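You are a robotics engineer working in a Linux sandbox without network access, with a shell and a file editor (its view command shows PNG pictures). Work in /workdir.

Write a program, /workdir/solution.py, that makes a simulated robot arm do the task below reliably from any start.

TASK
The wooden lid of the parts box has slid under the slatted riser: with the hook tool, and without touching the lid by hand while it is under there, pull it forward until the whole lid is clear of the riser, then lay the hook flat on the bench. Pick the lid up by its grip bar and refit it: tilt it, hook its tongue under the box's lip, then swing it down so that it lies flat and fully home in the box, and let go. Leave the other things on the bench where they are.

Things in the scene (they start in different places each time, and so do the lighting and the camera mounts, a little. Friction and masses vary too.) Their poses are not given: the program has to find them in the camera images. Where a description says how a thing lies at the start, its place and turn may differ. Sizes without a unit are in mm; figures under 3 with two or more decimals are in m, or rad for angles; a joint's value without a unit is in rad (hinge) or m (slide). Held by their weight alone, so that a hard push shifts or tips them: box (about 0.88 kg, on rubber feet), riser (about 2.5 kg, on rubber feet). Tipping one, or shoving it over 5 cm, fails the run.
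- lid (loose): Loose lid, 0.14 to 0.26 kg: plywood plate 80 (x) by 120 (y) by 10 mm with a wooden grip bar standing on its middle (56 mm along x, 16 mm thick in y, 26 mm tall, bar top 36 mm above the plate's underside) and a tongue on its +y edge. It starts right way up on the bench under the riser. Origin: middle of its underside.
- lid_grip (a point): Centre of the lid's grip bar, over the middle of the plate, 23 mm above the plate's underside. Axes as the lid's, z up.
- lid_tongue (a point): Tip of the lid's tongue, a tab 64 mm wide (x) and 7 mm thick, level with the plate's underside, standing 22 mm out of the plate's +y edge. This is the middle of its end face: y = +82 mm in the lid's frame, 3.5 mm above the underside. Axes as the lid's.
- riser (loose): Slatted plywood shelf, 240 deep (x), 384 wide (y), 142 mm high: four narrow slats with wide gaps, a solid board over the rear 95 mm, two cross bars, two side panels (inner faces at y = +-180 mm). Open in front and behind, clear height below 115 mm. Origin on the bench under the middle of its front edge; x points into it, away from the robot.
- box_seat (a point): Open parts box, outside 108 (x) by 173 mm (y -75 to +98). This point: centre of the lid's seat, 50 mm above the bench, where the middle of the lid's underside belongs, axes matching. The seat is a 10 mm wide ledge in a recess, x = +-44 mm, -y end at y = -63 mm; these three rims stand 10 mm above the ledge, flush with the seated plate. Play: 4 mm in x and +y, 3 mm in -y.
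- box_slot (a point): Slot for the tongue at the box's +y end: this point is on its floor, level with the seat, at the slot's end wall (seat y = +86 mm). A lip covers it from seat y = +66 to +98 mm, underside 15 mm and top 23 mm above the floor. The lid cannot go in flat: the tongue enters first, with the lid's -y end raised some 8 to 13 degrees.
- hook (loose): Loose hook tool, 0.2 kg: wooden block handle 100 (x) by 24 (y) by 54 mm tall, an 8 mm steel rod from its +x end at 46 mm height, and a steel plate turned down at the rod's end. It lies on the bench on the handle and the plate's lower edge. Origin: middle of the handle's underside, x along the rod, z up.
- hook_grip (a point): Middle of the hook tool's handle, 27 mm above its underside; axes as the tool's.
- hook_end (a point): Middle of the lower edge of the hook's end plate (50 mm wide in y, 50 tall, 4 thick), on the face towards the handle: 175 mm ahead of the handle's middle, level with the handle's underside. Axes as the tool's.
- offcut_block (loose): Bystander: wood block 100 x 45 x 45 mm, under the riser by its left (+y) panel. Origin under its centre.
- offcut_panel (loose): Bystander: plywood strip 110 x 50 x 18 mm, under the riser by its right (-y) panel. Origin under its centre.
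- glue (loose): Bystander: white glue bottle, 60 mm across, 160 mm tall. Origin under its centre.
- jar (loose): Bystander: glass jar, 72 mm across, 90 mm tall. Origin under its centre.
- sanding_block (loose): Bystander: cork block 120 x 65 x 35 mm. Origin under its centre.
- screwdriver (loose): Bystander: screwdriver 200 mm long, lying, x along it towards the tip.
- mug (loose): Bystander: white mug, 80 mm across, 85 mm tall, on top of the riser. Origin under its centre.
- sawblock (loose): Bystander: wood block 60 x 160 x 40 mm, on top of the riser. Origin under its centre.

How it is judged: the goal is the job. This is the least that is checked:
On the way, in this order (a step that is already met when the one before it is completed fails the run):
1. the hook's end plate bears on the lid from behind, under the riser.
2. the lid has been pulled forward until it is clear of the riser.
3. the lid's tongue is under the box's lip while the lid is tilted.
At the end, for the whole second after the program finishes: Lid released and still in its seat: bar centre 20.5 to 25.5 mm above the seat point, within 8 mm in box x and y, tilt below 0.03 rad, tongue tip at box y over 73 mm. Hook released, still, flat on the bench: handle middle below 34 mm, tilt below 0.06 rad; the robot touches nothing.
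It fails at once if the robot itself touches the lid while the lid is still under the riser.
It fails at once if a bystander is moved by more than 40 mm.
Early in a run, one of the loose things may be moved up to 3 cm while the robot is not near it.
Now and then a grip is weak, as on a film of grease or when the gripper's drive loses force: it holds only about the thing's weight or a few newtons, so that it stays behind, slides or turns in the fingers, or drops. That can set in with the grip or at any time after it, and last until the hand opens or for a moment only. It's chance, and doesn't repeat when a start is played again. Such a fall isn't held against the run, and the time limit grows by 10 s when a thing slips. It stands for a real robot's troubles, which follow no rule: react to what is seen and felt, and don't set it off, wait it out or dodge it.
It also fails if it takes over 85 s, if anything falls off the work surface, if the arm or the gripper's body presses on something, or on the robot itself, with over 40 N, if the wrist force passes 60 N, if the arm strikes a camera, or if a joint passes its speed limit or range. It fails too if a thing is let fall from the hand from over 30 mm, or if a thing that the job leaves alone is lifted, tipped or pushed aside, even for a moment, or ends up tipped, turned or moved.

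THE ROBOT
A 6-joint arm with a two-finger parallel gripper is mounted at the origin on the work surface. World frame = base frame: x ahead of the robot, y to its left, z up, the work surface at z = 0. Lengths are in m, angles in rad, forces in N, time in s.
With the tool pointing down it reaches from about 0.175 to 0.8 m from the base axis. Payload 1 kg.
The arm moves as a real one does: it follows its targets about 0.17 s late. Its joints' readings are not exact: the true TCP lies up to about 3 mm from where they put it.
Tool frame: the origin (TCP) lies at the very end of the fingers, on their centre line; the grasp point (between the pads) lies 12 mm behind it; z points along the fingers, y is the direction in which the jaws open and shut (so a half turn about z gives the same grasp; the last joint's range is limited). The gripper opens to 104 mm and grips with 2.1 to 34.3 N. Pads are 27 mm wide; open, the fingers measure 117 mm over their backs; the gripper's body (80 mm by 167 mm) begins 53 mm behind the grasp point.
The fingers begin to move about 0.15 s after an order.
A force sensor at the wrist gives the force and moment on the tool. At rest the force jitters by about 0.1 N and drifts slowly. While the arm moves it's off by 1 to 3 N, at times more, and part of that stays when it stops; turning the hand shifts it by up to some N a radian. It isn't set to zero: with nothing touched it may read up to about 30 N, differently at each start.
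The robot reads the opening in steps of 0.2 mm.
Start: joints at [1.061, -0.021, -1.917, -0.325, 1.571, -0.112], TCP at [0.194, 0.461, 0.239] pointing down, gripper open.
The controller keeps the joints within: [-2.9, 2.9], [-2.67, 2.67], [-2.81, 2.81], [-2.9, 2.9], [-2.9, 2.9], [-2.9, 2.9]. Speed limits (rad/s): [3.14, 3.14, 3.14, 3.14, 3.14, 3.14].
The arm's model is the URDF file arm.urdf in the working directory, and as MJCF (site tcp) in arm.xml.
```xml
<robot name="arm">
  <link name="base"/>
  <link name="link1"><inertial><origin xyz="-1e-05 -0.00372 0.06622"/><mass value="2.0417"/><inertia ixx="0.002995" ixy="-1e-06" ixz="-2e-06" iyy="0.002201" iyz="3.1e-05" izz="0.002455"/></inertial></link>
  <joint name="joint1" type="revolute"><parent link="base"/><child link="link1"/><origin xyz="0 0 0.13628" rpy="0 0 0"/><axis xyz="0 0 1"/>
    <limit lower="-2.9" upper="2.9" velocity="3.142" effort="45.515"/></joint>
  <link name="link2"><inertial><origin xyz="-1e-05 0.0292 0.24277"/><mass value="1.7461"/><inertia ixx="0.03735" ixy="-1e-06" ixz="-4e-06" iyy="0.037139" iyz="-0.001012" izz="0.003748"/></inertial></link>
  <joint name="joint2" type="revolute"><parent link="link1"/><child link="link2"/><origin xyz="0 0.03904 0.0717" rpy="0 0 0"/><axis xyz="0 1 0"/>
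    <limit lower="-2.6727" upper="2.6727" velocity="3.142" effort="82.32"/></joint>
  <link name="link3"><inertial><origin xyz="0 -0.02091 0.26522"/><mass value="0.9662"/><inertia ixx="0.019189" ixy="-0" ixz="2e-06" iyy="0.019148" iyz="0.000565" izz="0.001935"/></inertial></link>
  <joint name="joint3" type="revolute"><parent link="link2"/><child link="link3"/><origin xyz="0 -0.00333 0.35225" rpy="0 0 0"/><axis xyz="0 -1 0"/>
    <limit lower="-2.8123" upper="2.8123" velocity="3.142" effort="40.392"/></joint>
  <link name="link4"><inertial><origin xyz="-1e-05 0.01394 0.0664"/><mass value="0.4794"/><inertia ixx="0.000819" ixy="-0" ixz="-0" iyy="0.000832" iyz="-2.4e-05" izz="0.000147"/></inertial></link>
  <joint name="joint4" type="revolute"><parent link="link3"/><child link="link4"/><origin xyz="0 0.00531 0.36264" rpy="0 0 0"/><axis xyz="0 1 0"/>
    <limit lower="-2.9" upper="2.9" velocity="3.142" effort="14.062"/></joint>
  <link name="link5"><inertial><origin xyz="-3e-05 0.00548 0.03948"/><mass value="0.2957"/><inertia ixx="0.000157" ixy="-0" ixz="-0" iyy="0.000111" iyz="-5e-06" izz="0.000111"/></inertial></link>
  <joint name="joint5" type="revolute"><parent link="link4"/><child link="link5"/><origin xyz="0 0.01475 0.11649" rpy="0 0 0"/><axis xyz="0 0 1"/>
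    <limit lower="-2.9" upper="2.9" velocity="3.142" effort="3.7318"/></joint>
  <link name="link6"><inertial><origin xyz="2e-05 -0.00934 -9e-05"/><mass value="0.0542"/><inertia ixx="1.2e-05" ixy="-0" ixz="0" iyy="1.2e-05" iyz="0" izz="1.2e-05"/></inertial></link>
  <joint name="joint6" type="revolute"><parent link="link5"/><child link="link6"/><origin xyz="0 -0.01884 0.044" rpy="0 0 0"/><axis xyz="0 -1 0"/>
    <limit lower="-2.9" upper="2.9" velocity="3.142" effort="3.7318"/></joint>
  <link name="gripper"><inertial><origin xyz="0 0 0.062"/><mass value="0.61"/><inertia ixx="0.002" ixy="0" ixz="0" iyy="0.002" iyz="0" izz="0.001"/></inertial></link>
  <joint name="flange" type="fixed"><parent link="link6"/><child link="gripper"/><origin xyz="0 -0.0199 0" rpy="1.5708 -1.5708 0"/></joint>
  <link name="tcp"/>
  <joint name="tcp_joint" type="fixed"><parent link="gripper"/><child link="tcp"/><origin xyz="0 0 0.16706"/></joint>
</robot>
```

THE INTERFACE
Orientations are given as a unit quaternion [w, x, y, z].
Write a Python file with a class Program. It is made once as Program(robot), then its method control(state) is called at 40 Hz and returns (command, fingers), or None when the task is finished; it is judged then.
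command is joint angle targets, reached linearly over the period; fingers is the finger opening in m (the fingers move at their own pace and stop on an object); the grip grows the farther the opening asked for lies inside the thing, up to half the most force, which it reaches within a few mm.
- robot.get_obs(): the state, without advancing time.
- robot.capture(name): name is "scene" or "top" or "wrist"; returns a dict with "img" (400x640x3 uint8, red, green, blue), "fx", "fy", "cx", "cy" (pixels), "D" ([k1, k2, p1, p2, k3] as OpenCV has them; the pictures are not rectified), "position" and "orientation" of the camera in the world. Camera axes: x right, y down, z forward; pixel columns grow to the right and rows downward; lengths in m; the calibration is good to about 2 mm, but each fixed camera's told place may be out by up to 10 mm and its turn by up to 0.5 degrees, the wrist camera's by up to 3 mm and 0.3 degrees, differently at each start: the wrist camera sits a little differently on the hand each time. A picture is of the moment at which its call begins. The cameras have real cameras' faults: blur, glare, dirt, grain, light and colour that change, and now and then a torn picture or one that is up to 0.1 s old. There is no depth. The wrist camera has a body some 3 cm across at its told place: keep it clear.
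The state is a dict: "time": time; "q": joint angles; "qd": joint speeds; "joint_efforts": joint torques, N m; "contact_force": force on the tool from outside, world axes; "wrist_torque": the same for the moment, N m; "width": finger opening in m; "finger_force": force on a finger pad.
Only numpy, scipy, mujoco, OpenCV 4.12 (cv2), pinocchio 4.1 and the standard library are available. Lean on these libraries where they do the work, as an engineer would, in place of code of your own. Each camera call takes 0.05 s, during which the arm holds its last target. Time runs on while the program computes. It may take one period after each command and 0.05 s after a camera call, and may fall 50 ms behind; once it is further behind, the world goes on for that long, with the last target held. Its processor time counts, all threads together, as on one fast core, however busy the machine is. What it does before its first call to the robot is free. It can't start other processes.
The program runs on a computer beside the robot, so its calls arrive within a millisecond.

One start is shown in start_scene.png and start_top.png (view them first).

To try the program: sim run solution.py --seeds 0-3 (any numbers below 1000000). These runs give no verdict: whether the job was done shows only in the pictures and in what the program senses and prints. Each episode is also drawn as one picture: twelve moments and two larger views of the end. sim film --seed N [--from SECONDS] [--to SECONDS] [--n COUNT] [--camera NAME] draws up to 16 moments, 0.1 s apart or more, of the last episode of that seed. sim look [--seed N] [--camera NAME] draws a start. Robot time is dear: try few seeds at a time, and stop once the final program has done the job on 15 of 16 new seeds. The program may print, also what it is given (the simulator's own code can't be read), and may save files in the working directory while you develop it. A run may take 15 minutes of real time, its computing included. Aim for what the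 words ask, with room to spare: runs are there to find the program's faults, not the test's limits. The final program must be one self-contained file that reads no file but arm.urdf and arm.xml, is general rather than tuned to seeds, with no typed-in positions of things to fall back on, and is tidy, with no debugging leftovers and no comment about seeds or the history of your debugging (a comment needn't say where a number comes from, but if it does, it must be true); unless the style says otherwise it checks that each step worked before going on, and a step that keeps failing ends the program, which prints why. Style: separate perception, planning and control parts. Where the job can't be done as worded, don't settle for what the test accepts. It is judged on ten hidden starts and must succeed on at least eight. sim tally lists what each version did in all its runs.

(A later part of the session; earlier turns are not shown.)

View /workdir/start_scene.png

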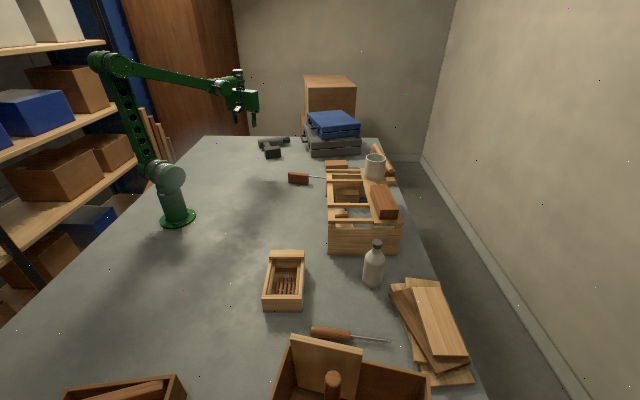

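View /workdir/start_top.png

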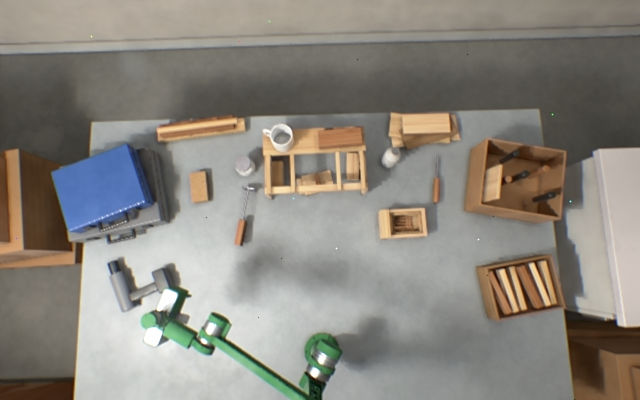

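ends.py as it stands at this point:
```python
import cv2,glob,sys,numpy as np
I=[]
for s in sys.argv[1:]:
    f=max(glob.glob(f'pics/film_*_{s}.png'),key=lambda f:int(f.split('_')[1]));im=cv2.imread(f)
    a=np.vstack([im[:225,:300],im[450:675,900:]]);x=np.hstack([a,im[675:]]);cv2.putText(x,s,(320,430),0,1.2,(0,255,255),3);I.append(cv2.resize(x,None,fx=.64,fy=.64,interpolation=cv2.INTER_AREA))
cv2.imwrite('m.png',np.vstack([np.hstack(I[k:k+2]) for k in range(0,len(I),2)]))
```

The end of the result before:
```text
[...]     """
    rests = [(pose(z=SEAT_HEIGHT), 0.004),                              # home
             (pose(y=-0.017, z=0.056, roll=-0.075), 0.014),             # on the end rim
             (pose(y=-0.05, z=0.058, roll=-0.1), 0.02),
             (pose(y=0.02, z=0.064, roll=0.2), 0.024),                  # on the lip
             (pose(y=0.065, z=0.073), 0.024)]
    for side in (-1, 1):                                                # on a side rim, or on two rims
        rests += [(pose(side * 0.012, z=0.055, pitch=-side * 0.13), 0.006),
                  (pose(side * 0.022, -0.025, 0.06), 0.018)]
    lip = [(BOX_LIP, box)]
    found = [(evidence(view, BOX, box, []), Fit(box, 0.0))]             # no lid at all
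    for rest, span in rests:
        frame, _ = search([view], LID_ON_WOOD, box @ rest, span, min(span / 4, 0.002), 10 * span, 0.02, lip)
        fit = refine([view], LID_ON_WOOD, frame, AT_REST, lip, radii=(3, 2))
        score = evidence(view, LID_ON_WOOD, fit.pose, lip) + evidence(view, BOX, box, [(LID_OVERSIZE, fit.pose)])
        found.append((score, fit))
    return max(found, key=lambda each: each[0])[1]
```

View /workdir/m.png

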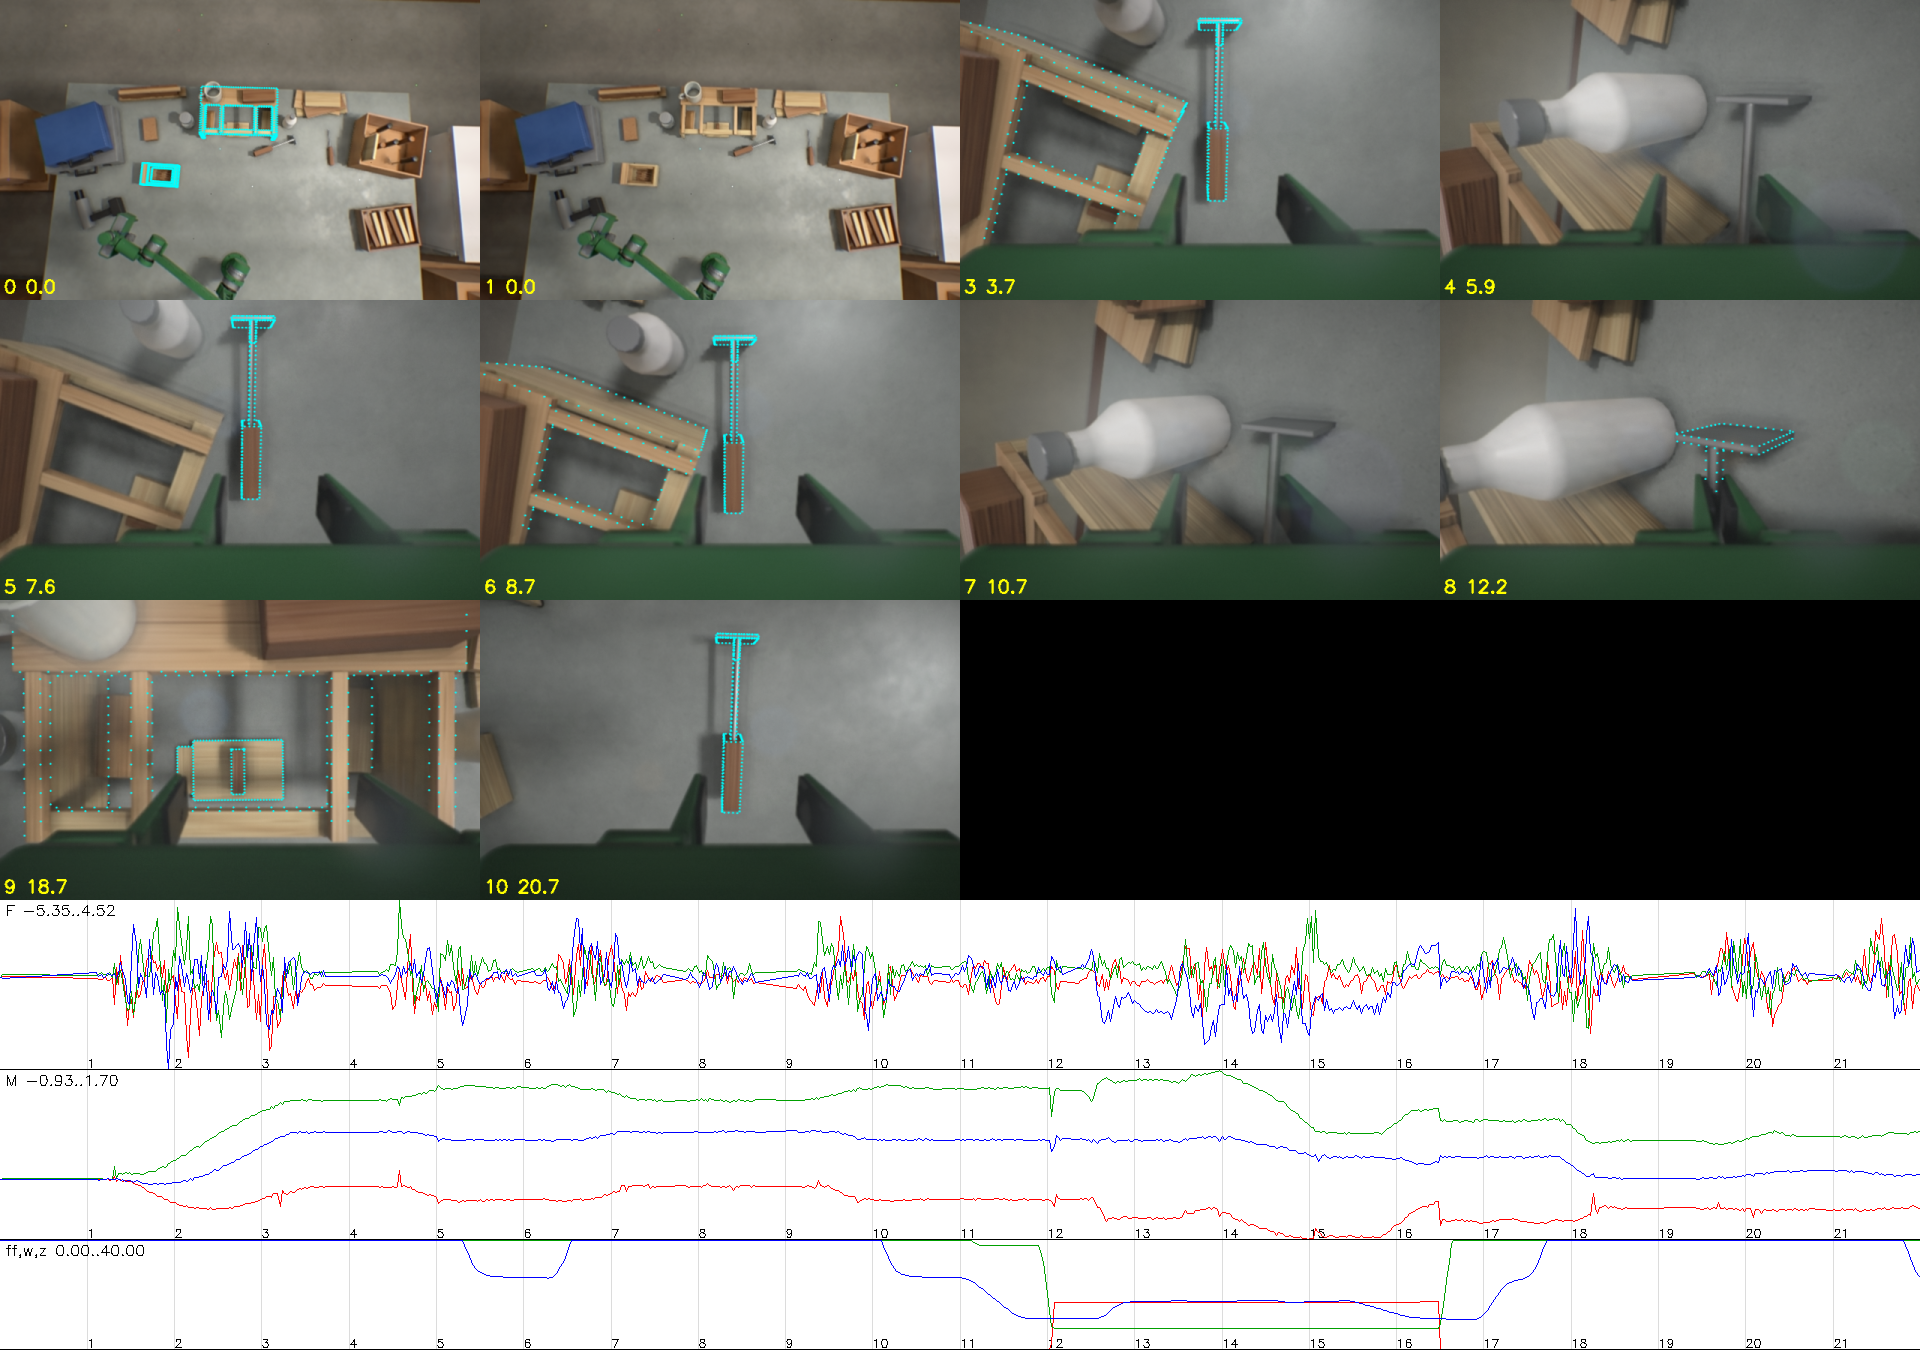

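```bash
cd /workdir && md5sum solution.py; seq 400 403 | xargs -P3 -I{} sh -c 'sim run solution.py --seeds {} > r{}.txt 2>&1'; cat r40[0-3].txt | grep -E 'seed [0-9]+:|peaks|fail|shift|done|giving|rror'; python ends.py 400 401 402 403
```

View /workdir/m.png

```text
e785f55387934ddbecd4c1f8090e4a1a  solution.py
seed 400: ran (52.36 s, 2.73 s of it while the program computed)
  peaks (forces smoothed over 0.04 s; joint_speed as a share of its limit): {'wrist_N': 3.41, 'joint_speed': 0.58}
    [ 50.6 s] done: the lid is home and the hook lies on the bench
seed 401: ran (53.51 s, 2.93 s of it while the program computed)
  peaks (forces smoothed over 0.04 s; joint_speed as a share of its limit): {'wrist_N': 3.7, 'joint_speed': 0.57}
    [ 51.8 s] done: the lid is home and the hook lies on the bench
seed 402: ran (56.72 s, 3.57 s of it while the program computed)
  peaks (forces smoothed over 0.04 s; joint_speed as a share of its limit): {'wrist_N': 3.06, 'joint_speed': 0.58}
    [  7.2 s] bringing the hook to the riser failed: the hook has been moved
    [ 55.0 s] done: the lid is home and the hook lies on the bench
seed 403: ran (58.78 s, 3.35 s of it while the program computed)
  peaks (forces smoothed over 0.04 s; joint_speed as a share of its limit): {'wrist_N': 3.2, 'joint_speed': 0.58}
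    [  7.8 s] bringing the hook to the riser failed: the grip has lost its force
    [ 57.0 s] done: the lid is home and the hook lies on the bench
```

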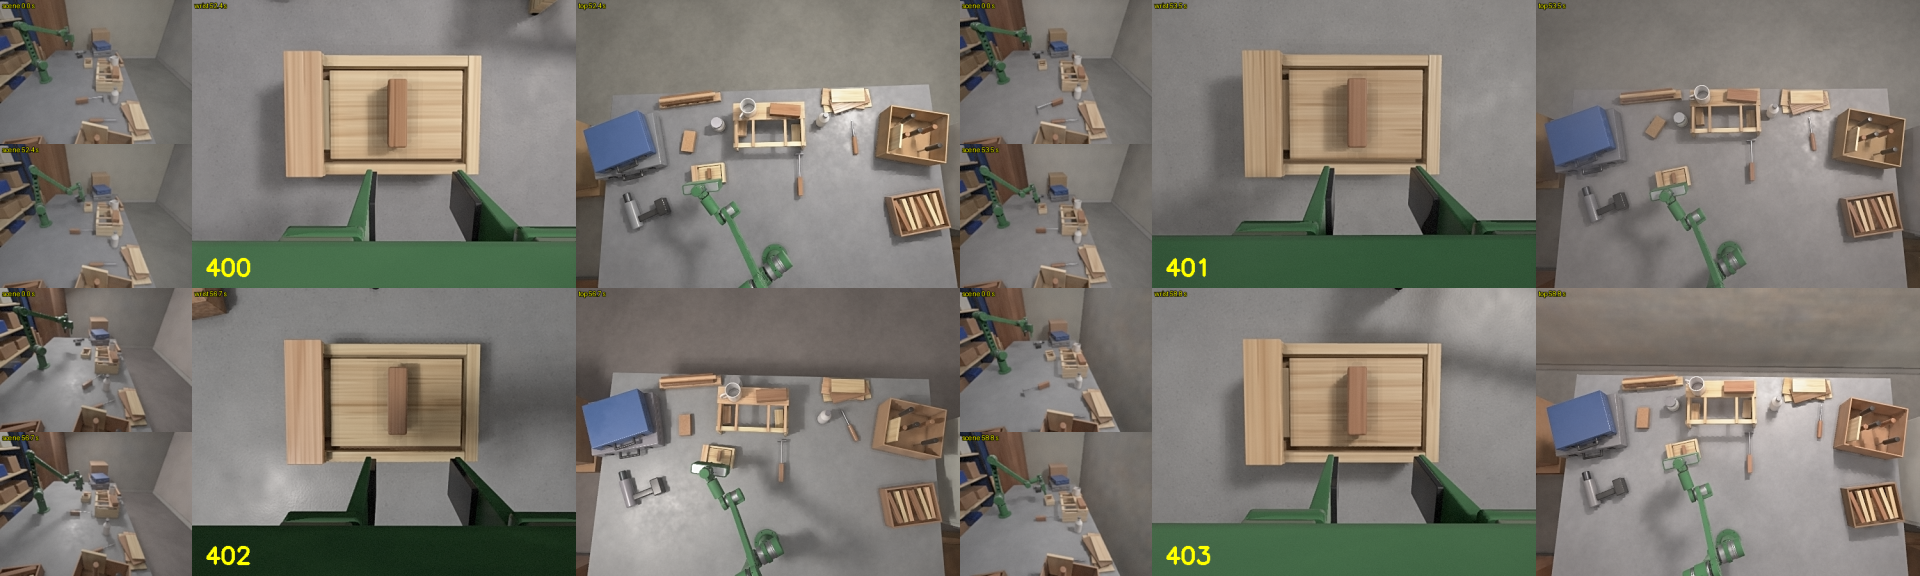

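```bash
cd /workdir && seq 404 407 | xargs -P3 -I{} sh -c 'sim run solution.py --seeds {} > r{}.txt 2>&1'; cat r40[4-7].txt | grep -E 'seed [0-9]+:|peaks|fail|shift|done|giving|rror'; python ends.py 404 405 406 407
```

View /workdir/m.png

```text
seed 404: ran (53.7 s, 2.73 s of it while the program computed)
  peaks (forces smoothed over 0.04 s; joint_speed as a share of its limit): {'wrist_N': 2.56, 'joint_speed': 0.59}
    [ 51.9 s] done: the lid is home and the hook lies on the bench
seed 405: ran (62.56 s, 3.91 s of it while the program computed)
  peaks (forces smoothed over 0.04 s; joint_speed as a share of its limit): {'wrist_N': 10.91, 'joint_speed': 0.58}
    [ 24.8 s] pulling the lid out failed: the tool met a force of 6.7 N
    [ 60.8 s] done: the lid is home and the hook lies on the bench
seed 406: ran (50.73 s, 2.66 s of it while the program computed)
  peaks (forces smoothed over 0.04 s; joint_speed as a share of its limit): {'wrist_N': 2.45, 'joint_speed': 0.56}
    [ 49.0 s] done: the lid is home and the hook lies on the bench
seed 407: ran (61.38 s, 3.33 s of it while the program computed)
  peaks (forces smoothed over 0.04 s; joint_speed as a share of its limit): {'wrist_N': 3.43, 'joint_speed': 0.57}
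    [ 26.5 s] pulling the lid out failed: the hook has moved 14 mm in the fingers
    [ 59.7 s] done: the lid is home and the hook lies on the bench
```

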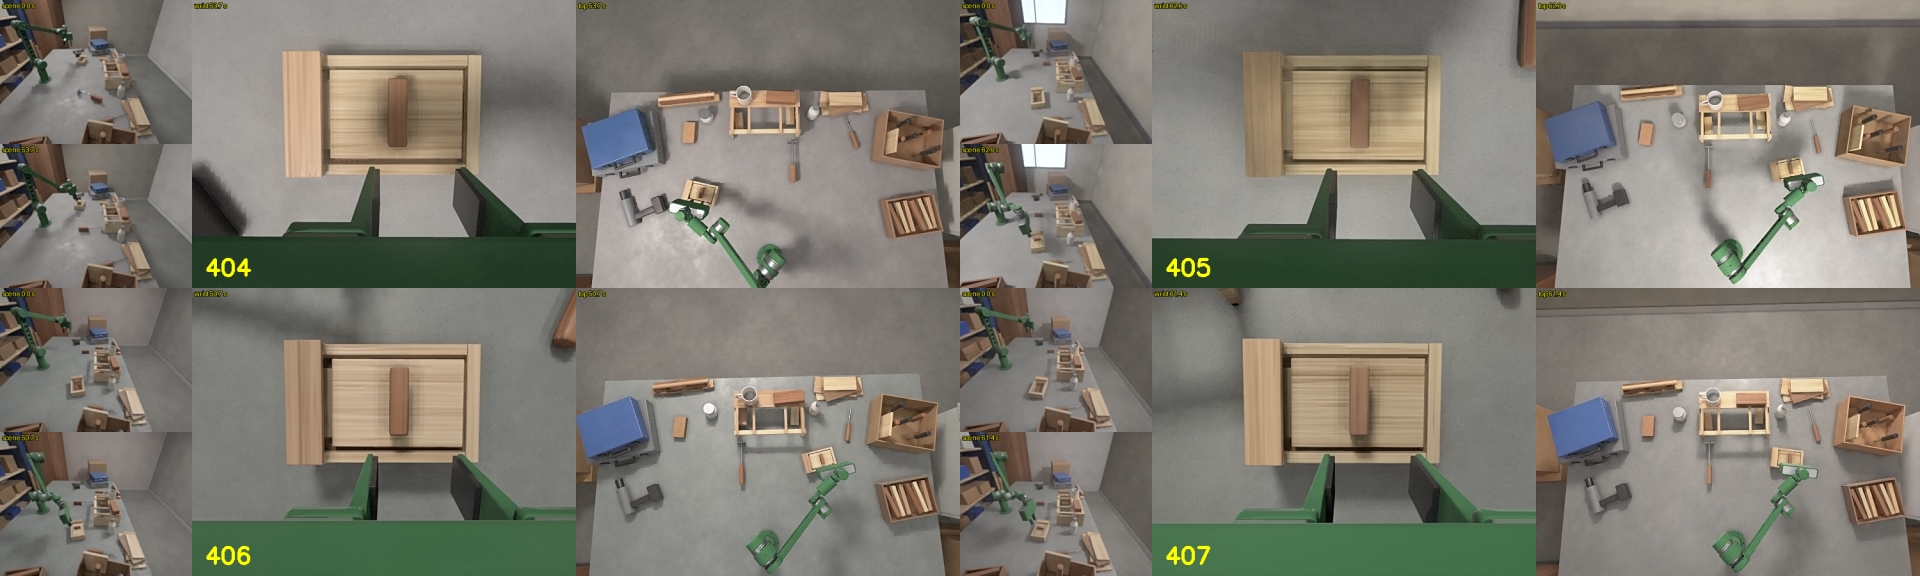

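```bash
cd /workdir && sim film --seed 405 --from 20 --to 29 --n 16 --camera wrist; sim film --seed 407 --from 19 --to 30 --n 16 --camera wrist
```

```text
picture: /workdir/pics/part_6_405.png
picture: /workdir/pics/part_7_407.png
```

View /workdir/pics/part_6_405.png

View /workdir/pics/part_7_407.png

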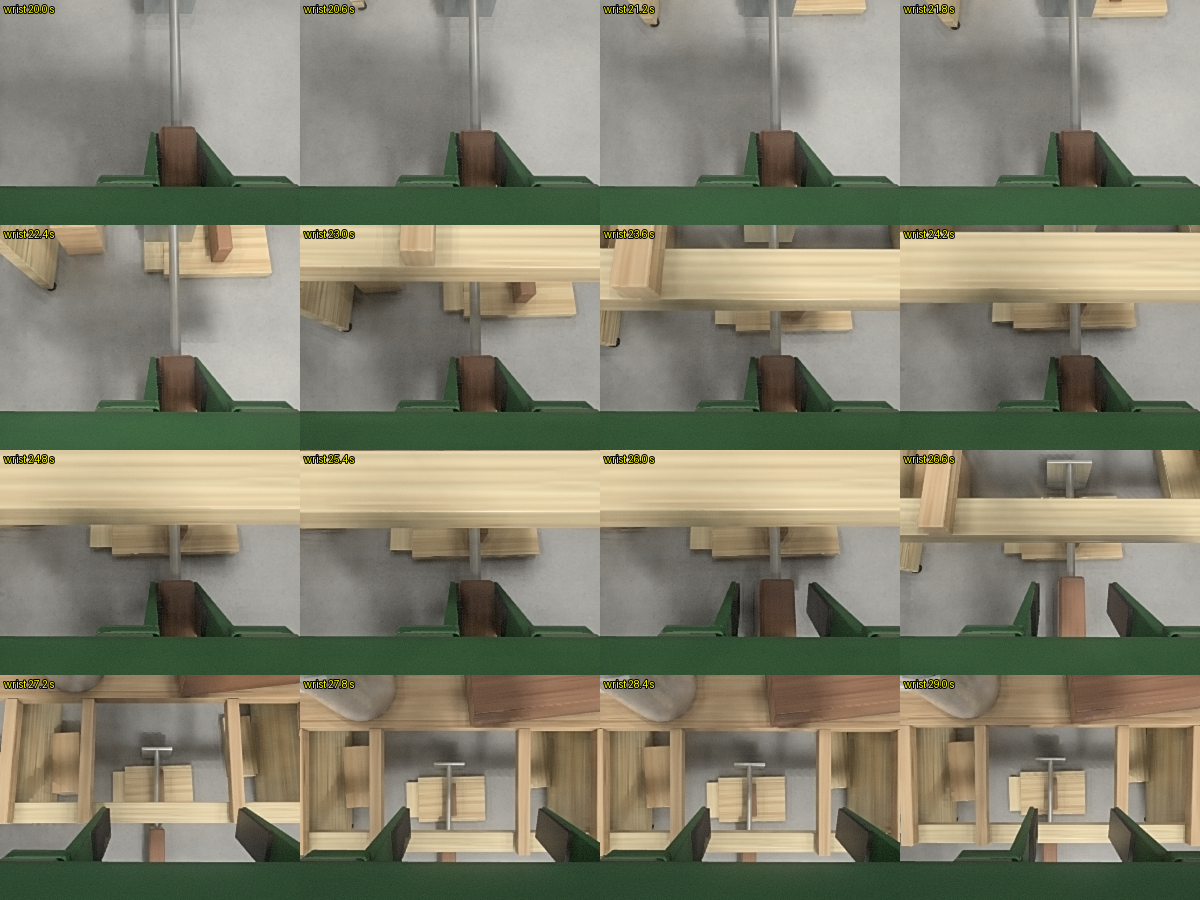

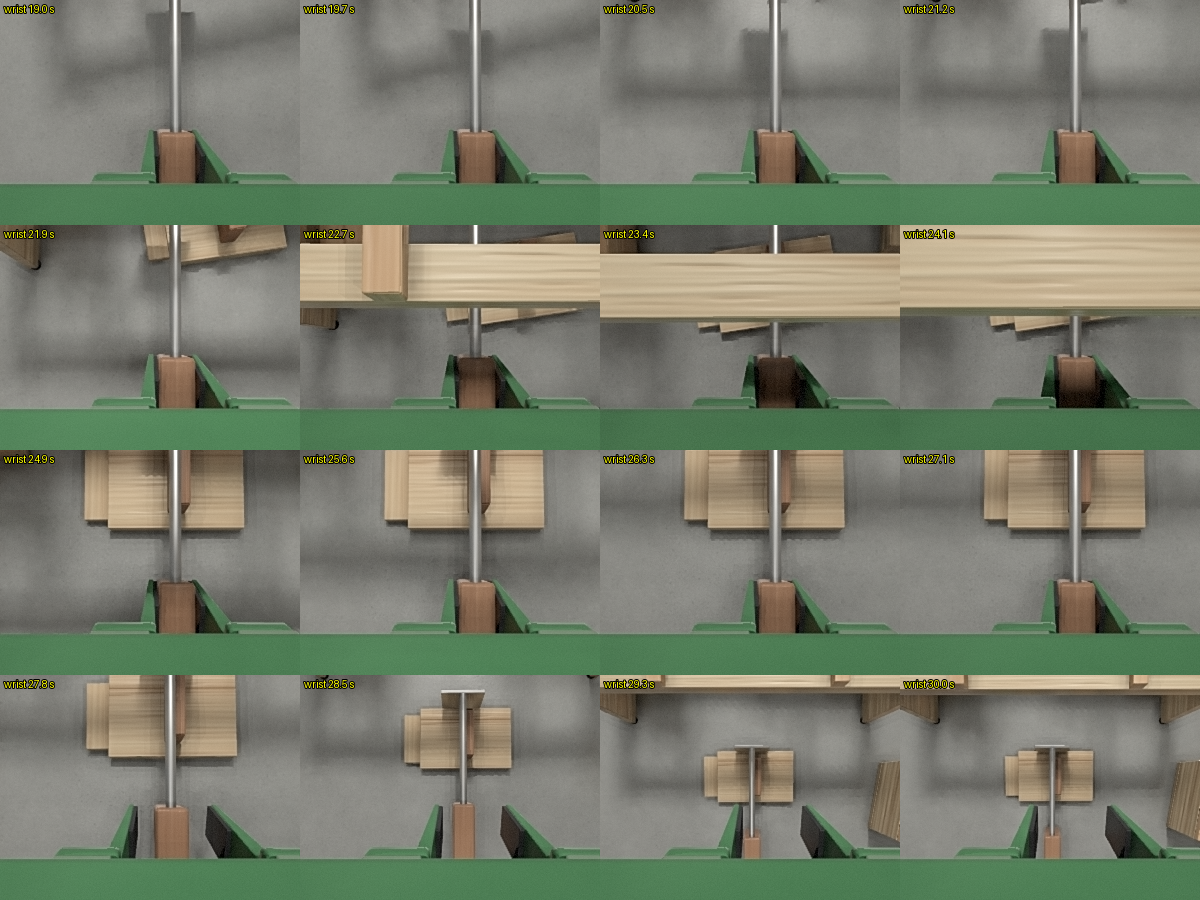

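```bash
cd /workdir && seq 408 411 | xargs -P3 -I{} sh -c 'sim run solution.py --seeds {} > r{}.txt 2>&1'; cat r408.txt r409.txt r41[01].txt | grep -E 'seed [0-9]+:|peaks|fail|shift|done|giving|rror'; python ends.py 408 409 410 411
```

View /workdir/m.png

```text
seed 408: ran (62.39 s, 2.97 s of it while the program computed)
  peaks (forces smoothed over 0.04 s; joint_speed as a share of its limit): {'wrist_N': 3.31, 'joint_speed': 0.59}
    [  9.6 s] bringing the hook to the riser failed: the hook has been moved
    [ 60.6 s] done: the lid is home and the hook lies on the bench
seed 409: ran (51.95 s, 2.67 s of it while the program computed)
  peaks (forces smoothed over 0.04 s; joint_speed as a share of its limit): {'wrist_N': 2.79, 'joint_speed': 0.57}
    [ 50.2 s] done: the lid is home and the hook lies on the bench
seed 410: ran (55.61 s, 3.21 s of it while the program computed)
  peaks (forces smoothed over 0.04 s; joint_speed as a share of its limit): {'wrist_N': 2.69, 'joint_speed': 0.58}
    [  6.1 s] bringing the hook to the riser failed: the hook has been moved
    [ 53.9 s] done: the lid is home and the hook lies on the bench
seed 411: ran (51.03 s, 2.98 s of it while the program computed)
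  peaks (forces smoothed over 0.04 s; joint_speed as a share of its limit): {'wrist_N': 3.28, 'joint_speed': 0.56}
    [ 49.2 s] done: the lid is home and the hook lies on the bench
```

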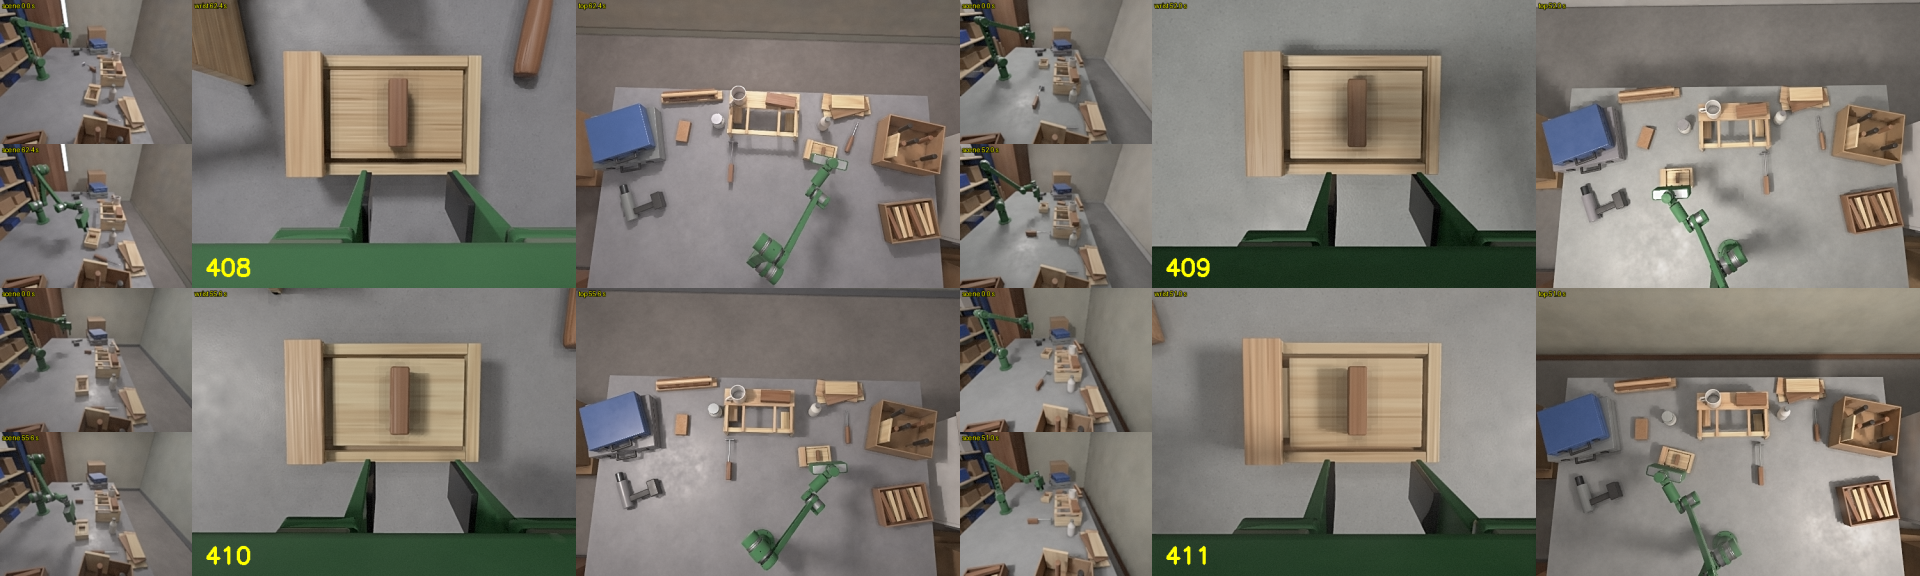

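```bash
cd /workdir && seq 412 415 | xargs -P3 -I{} sh -c 'sim run solution.py --seeds {} > r{}.txt 2>&1'; cat r41[2-5].txt | grep -E 'seed [0-9]+:|peaks|fail|shift|done|giving|rror'; python ends.py 412 413 414 415; md5sum solution.py; sim tally
```

View /workdir/m.png

```text
seed 412: ran (50.69 s, 2.69 s of it while the program computed)
  peaks (forces smoothed over 0.04 s; joint_speed as a share of its limit): {'wrist_N': 2.45, 'joint_speed': 0.56}
    [ 49.0 s] done: the lid is home and the hook lies on the bench
seed 413: ran (52.75 s, 2.45 s of it while the program computed)
  peaks (forces smoothed over 0.04 s; joint_speed as a share of its limit): {'wrist_N': 3.12, 'joint_speed': 0.58}
    [ 51.1 s] done: the lid is home and the hook lies on the bench
seed 414: ran (52.74 s, 2.64 s of it while the program computed)
  peaks (forces smoothed over 0.04 s; joint_speed as a share of its limit): {'wrist_N': 3.6, 'joint_speed': 0.58}
    [ 51.0 s] done: the lid is home and the hook lies on the bench
seed 415: ran (50.81 s, 2.53 s of it while the program computed)
  peaks (forces smoothed over 0.04 s; joint_speed as a share of its limit): {'wrist_N': 2.64, 'joint_speed': 0.57}
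    [ 49.0 s] done: the lid is home and the hook lies on the bench
e785f55387934ddbecd4c1f8090e4a1a  solution.py
versions 1-4: 6 runs
version 5, dbg.py: 3 runs, on seeds 7,9,20; peak wrist force 9 N, highest fall 0 mm, largest shift of a thing to be left alone 0 mm
version 6, i2.py: 1 runs, on seeds 40; peak wrist force 6 N, highest fall 13 mm, largest shift of a thing to be left alone 0 mm
version 7, i1.py: 1 runs, on seeds 12; peak wrist force 14 N, highest fall 17 mm, largest shift of a thing to be left alone 0 mm
version 8, i3.py: 1 runs, on seeds 39; peak wrist force 3 N, highest fall 33 mm, largest shift of a thing to be left alone 0 mm
version 9, dbg.py: 4 runs, on seeds 100-103; peak wrist force 12 N, highest fall 0 mm, largest shift of a thing to be left alone 0 mm
version 10, dbg.py: 2 runs, on seeds 20,100; peak wrist force 3 N, highest fall 0 mm, largest shift of a thing to be left alone 0 mm
version 11, solution.py: 8 runs, on seeds 200-207; peak wrist force 11 N, highest fall 0 mm, largest shift of a thing to be left alone 0 mm
version 12, peek.py: 3 runs, on seeds 19,36,204; peak wrist force 2 N, highest fall 0 mm, largest shift of a thing to be left alone 0 mm
version 13, solution.py: 9 runs, on seeds 204,300-307; peak wrist force 9 N, highest fall 0 mm, largest shift of a thing to be left alone 0 mm
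version 14, peek2.py: 2 runs, on seeds 305,307; peak wrist force 1 N, highest fall 0 mm, largest shift of a thing to be left alone 0 mm
version 15, dbg.py: 2 runs, on seeds 305,307; peak wrist force 5 N, highest fall 0 mm, largest shift of a thing to be left alone 0 mm
version 16, solution.py as it stands: 16 runs, on seeds 400-415; peak wrist force 11 N, highest fall 0 mm, largest shift of a thing to be left alone 0 mm
```

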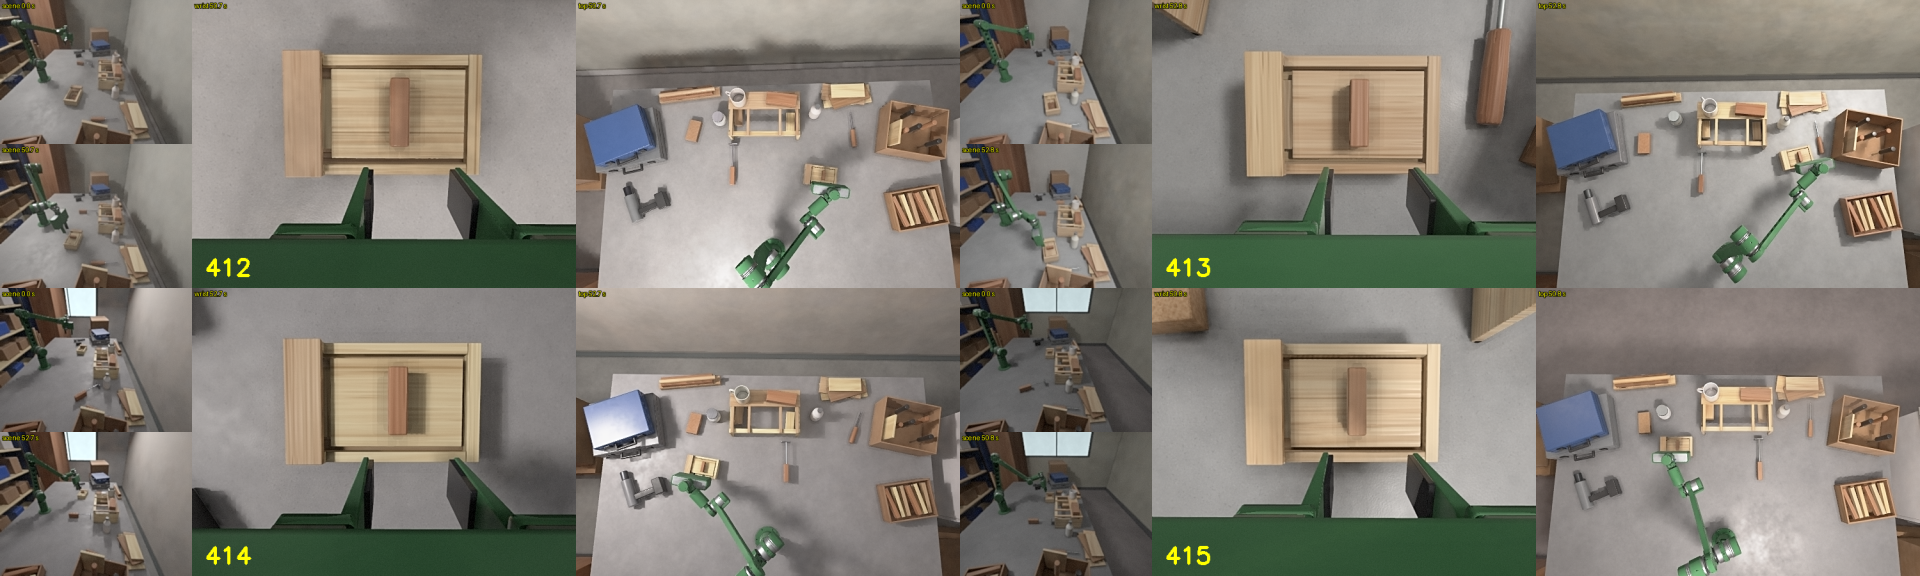

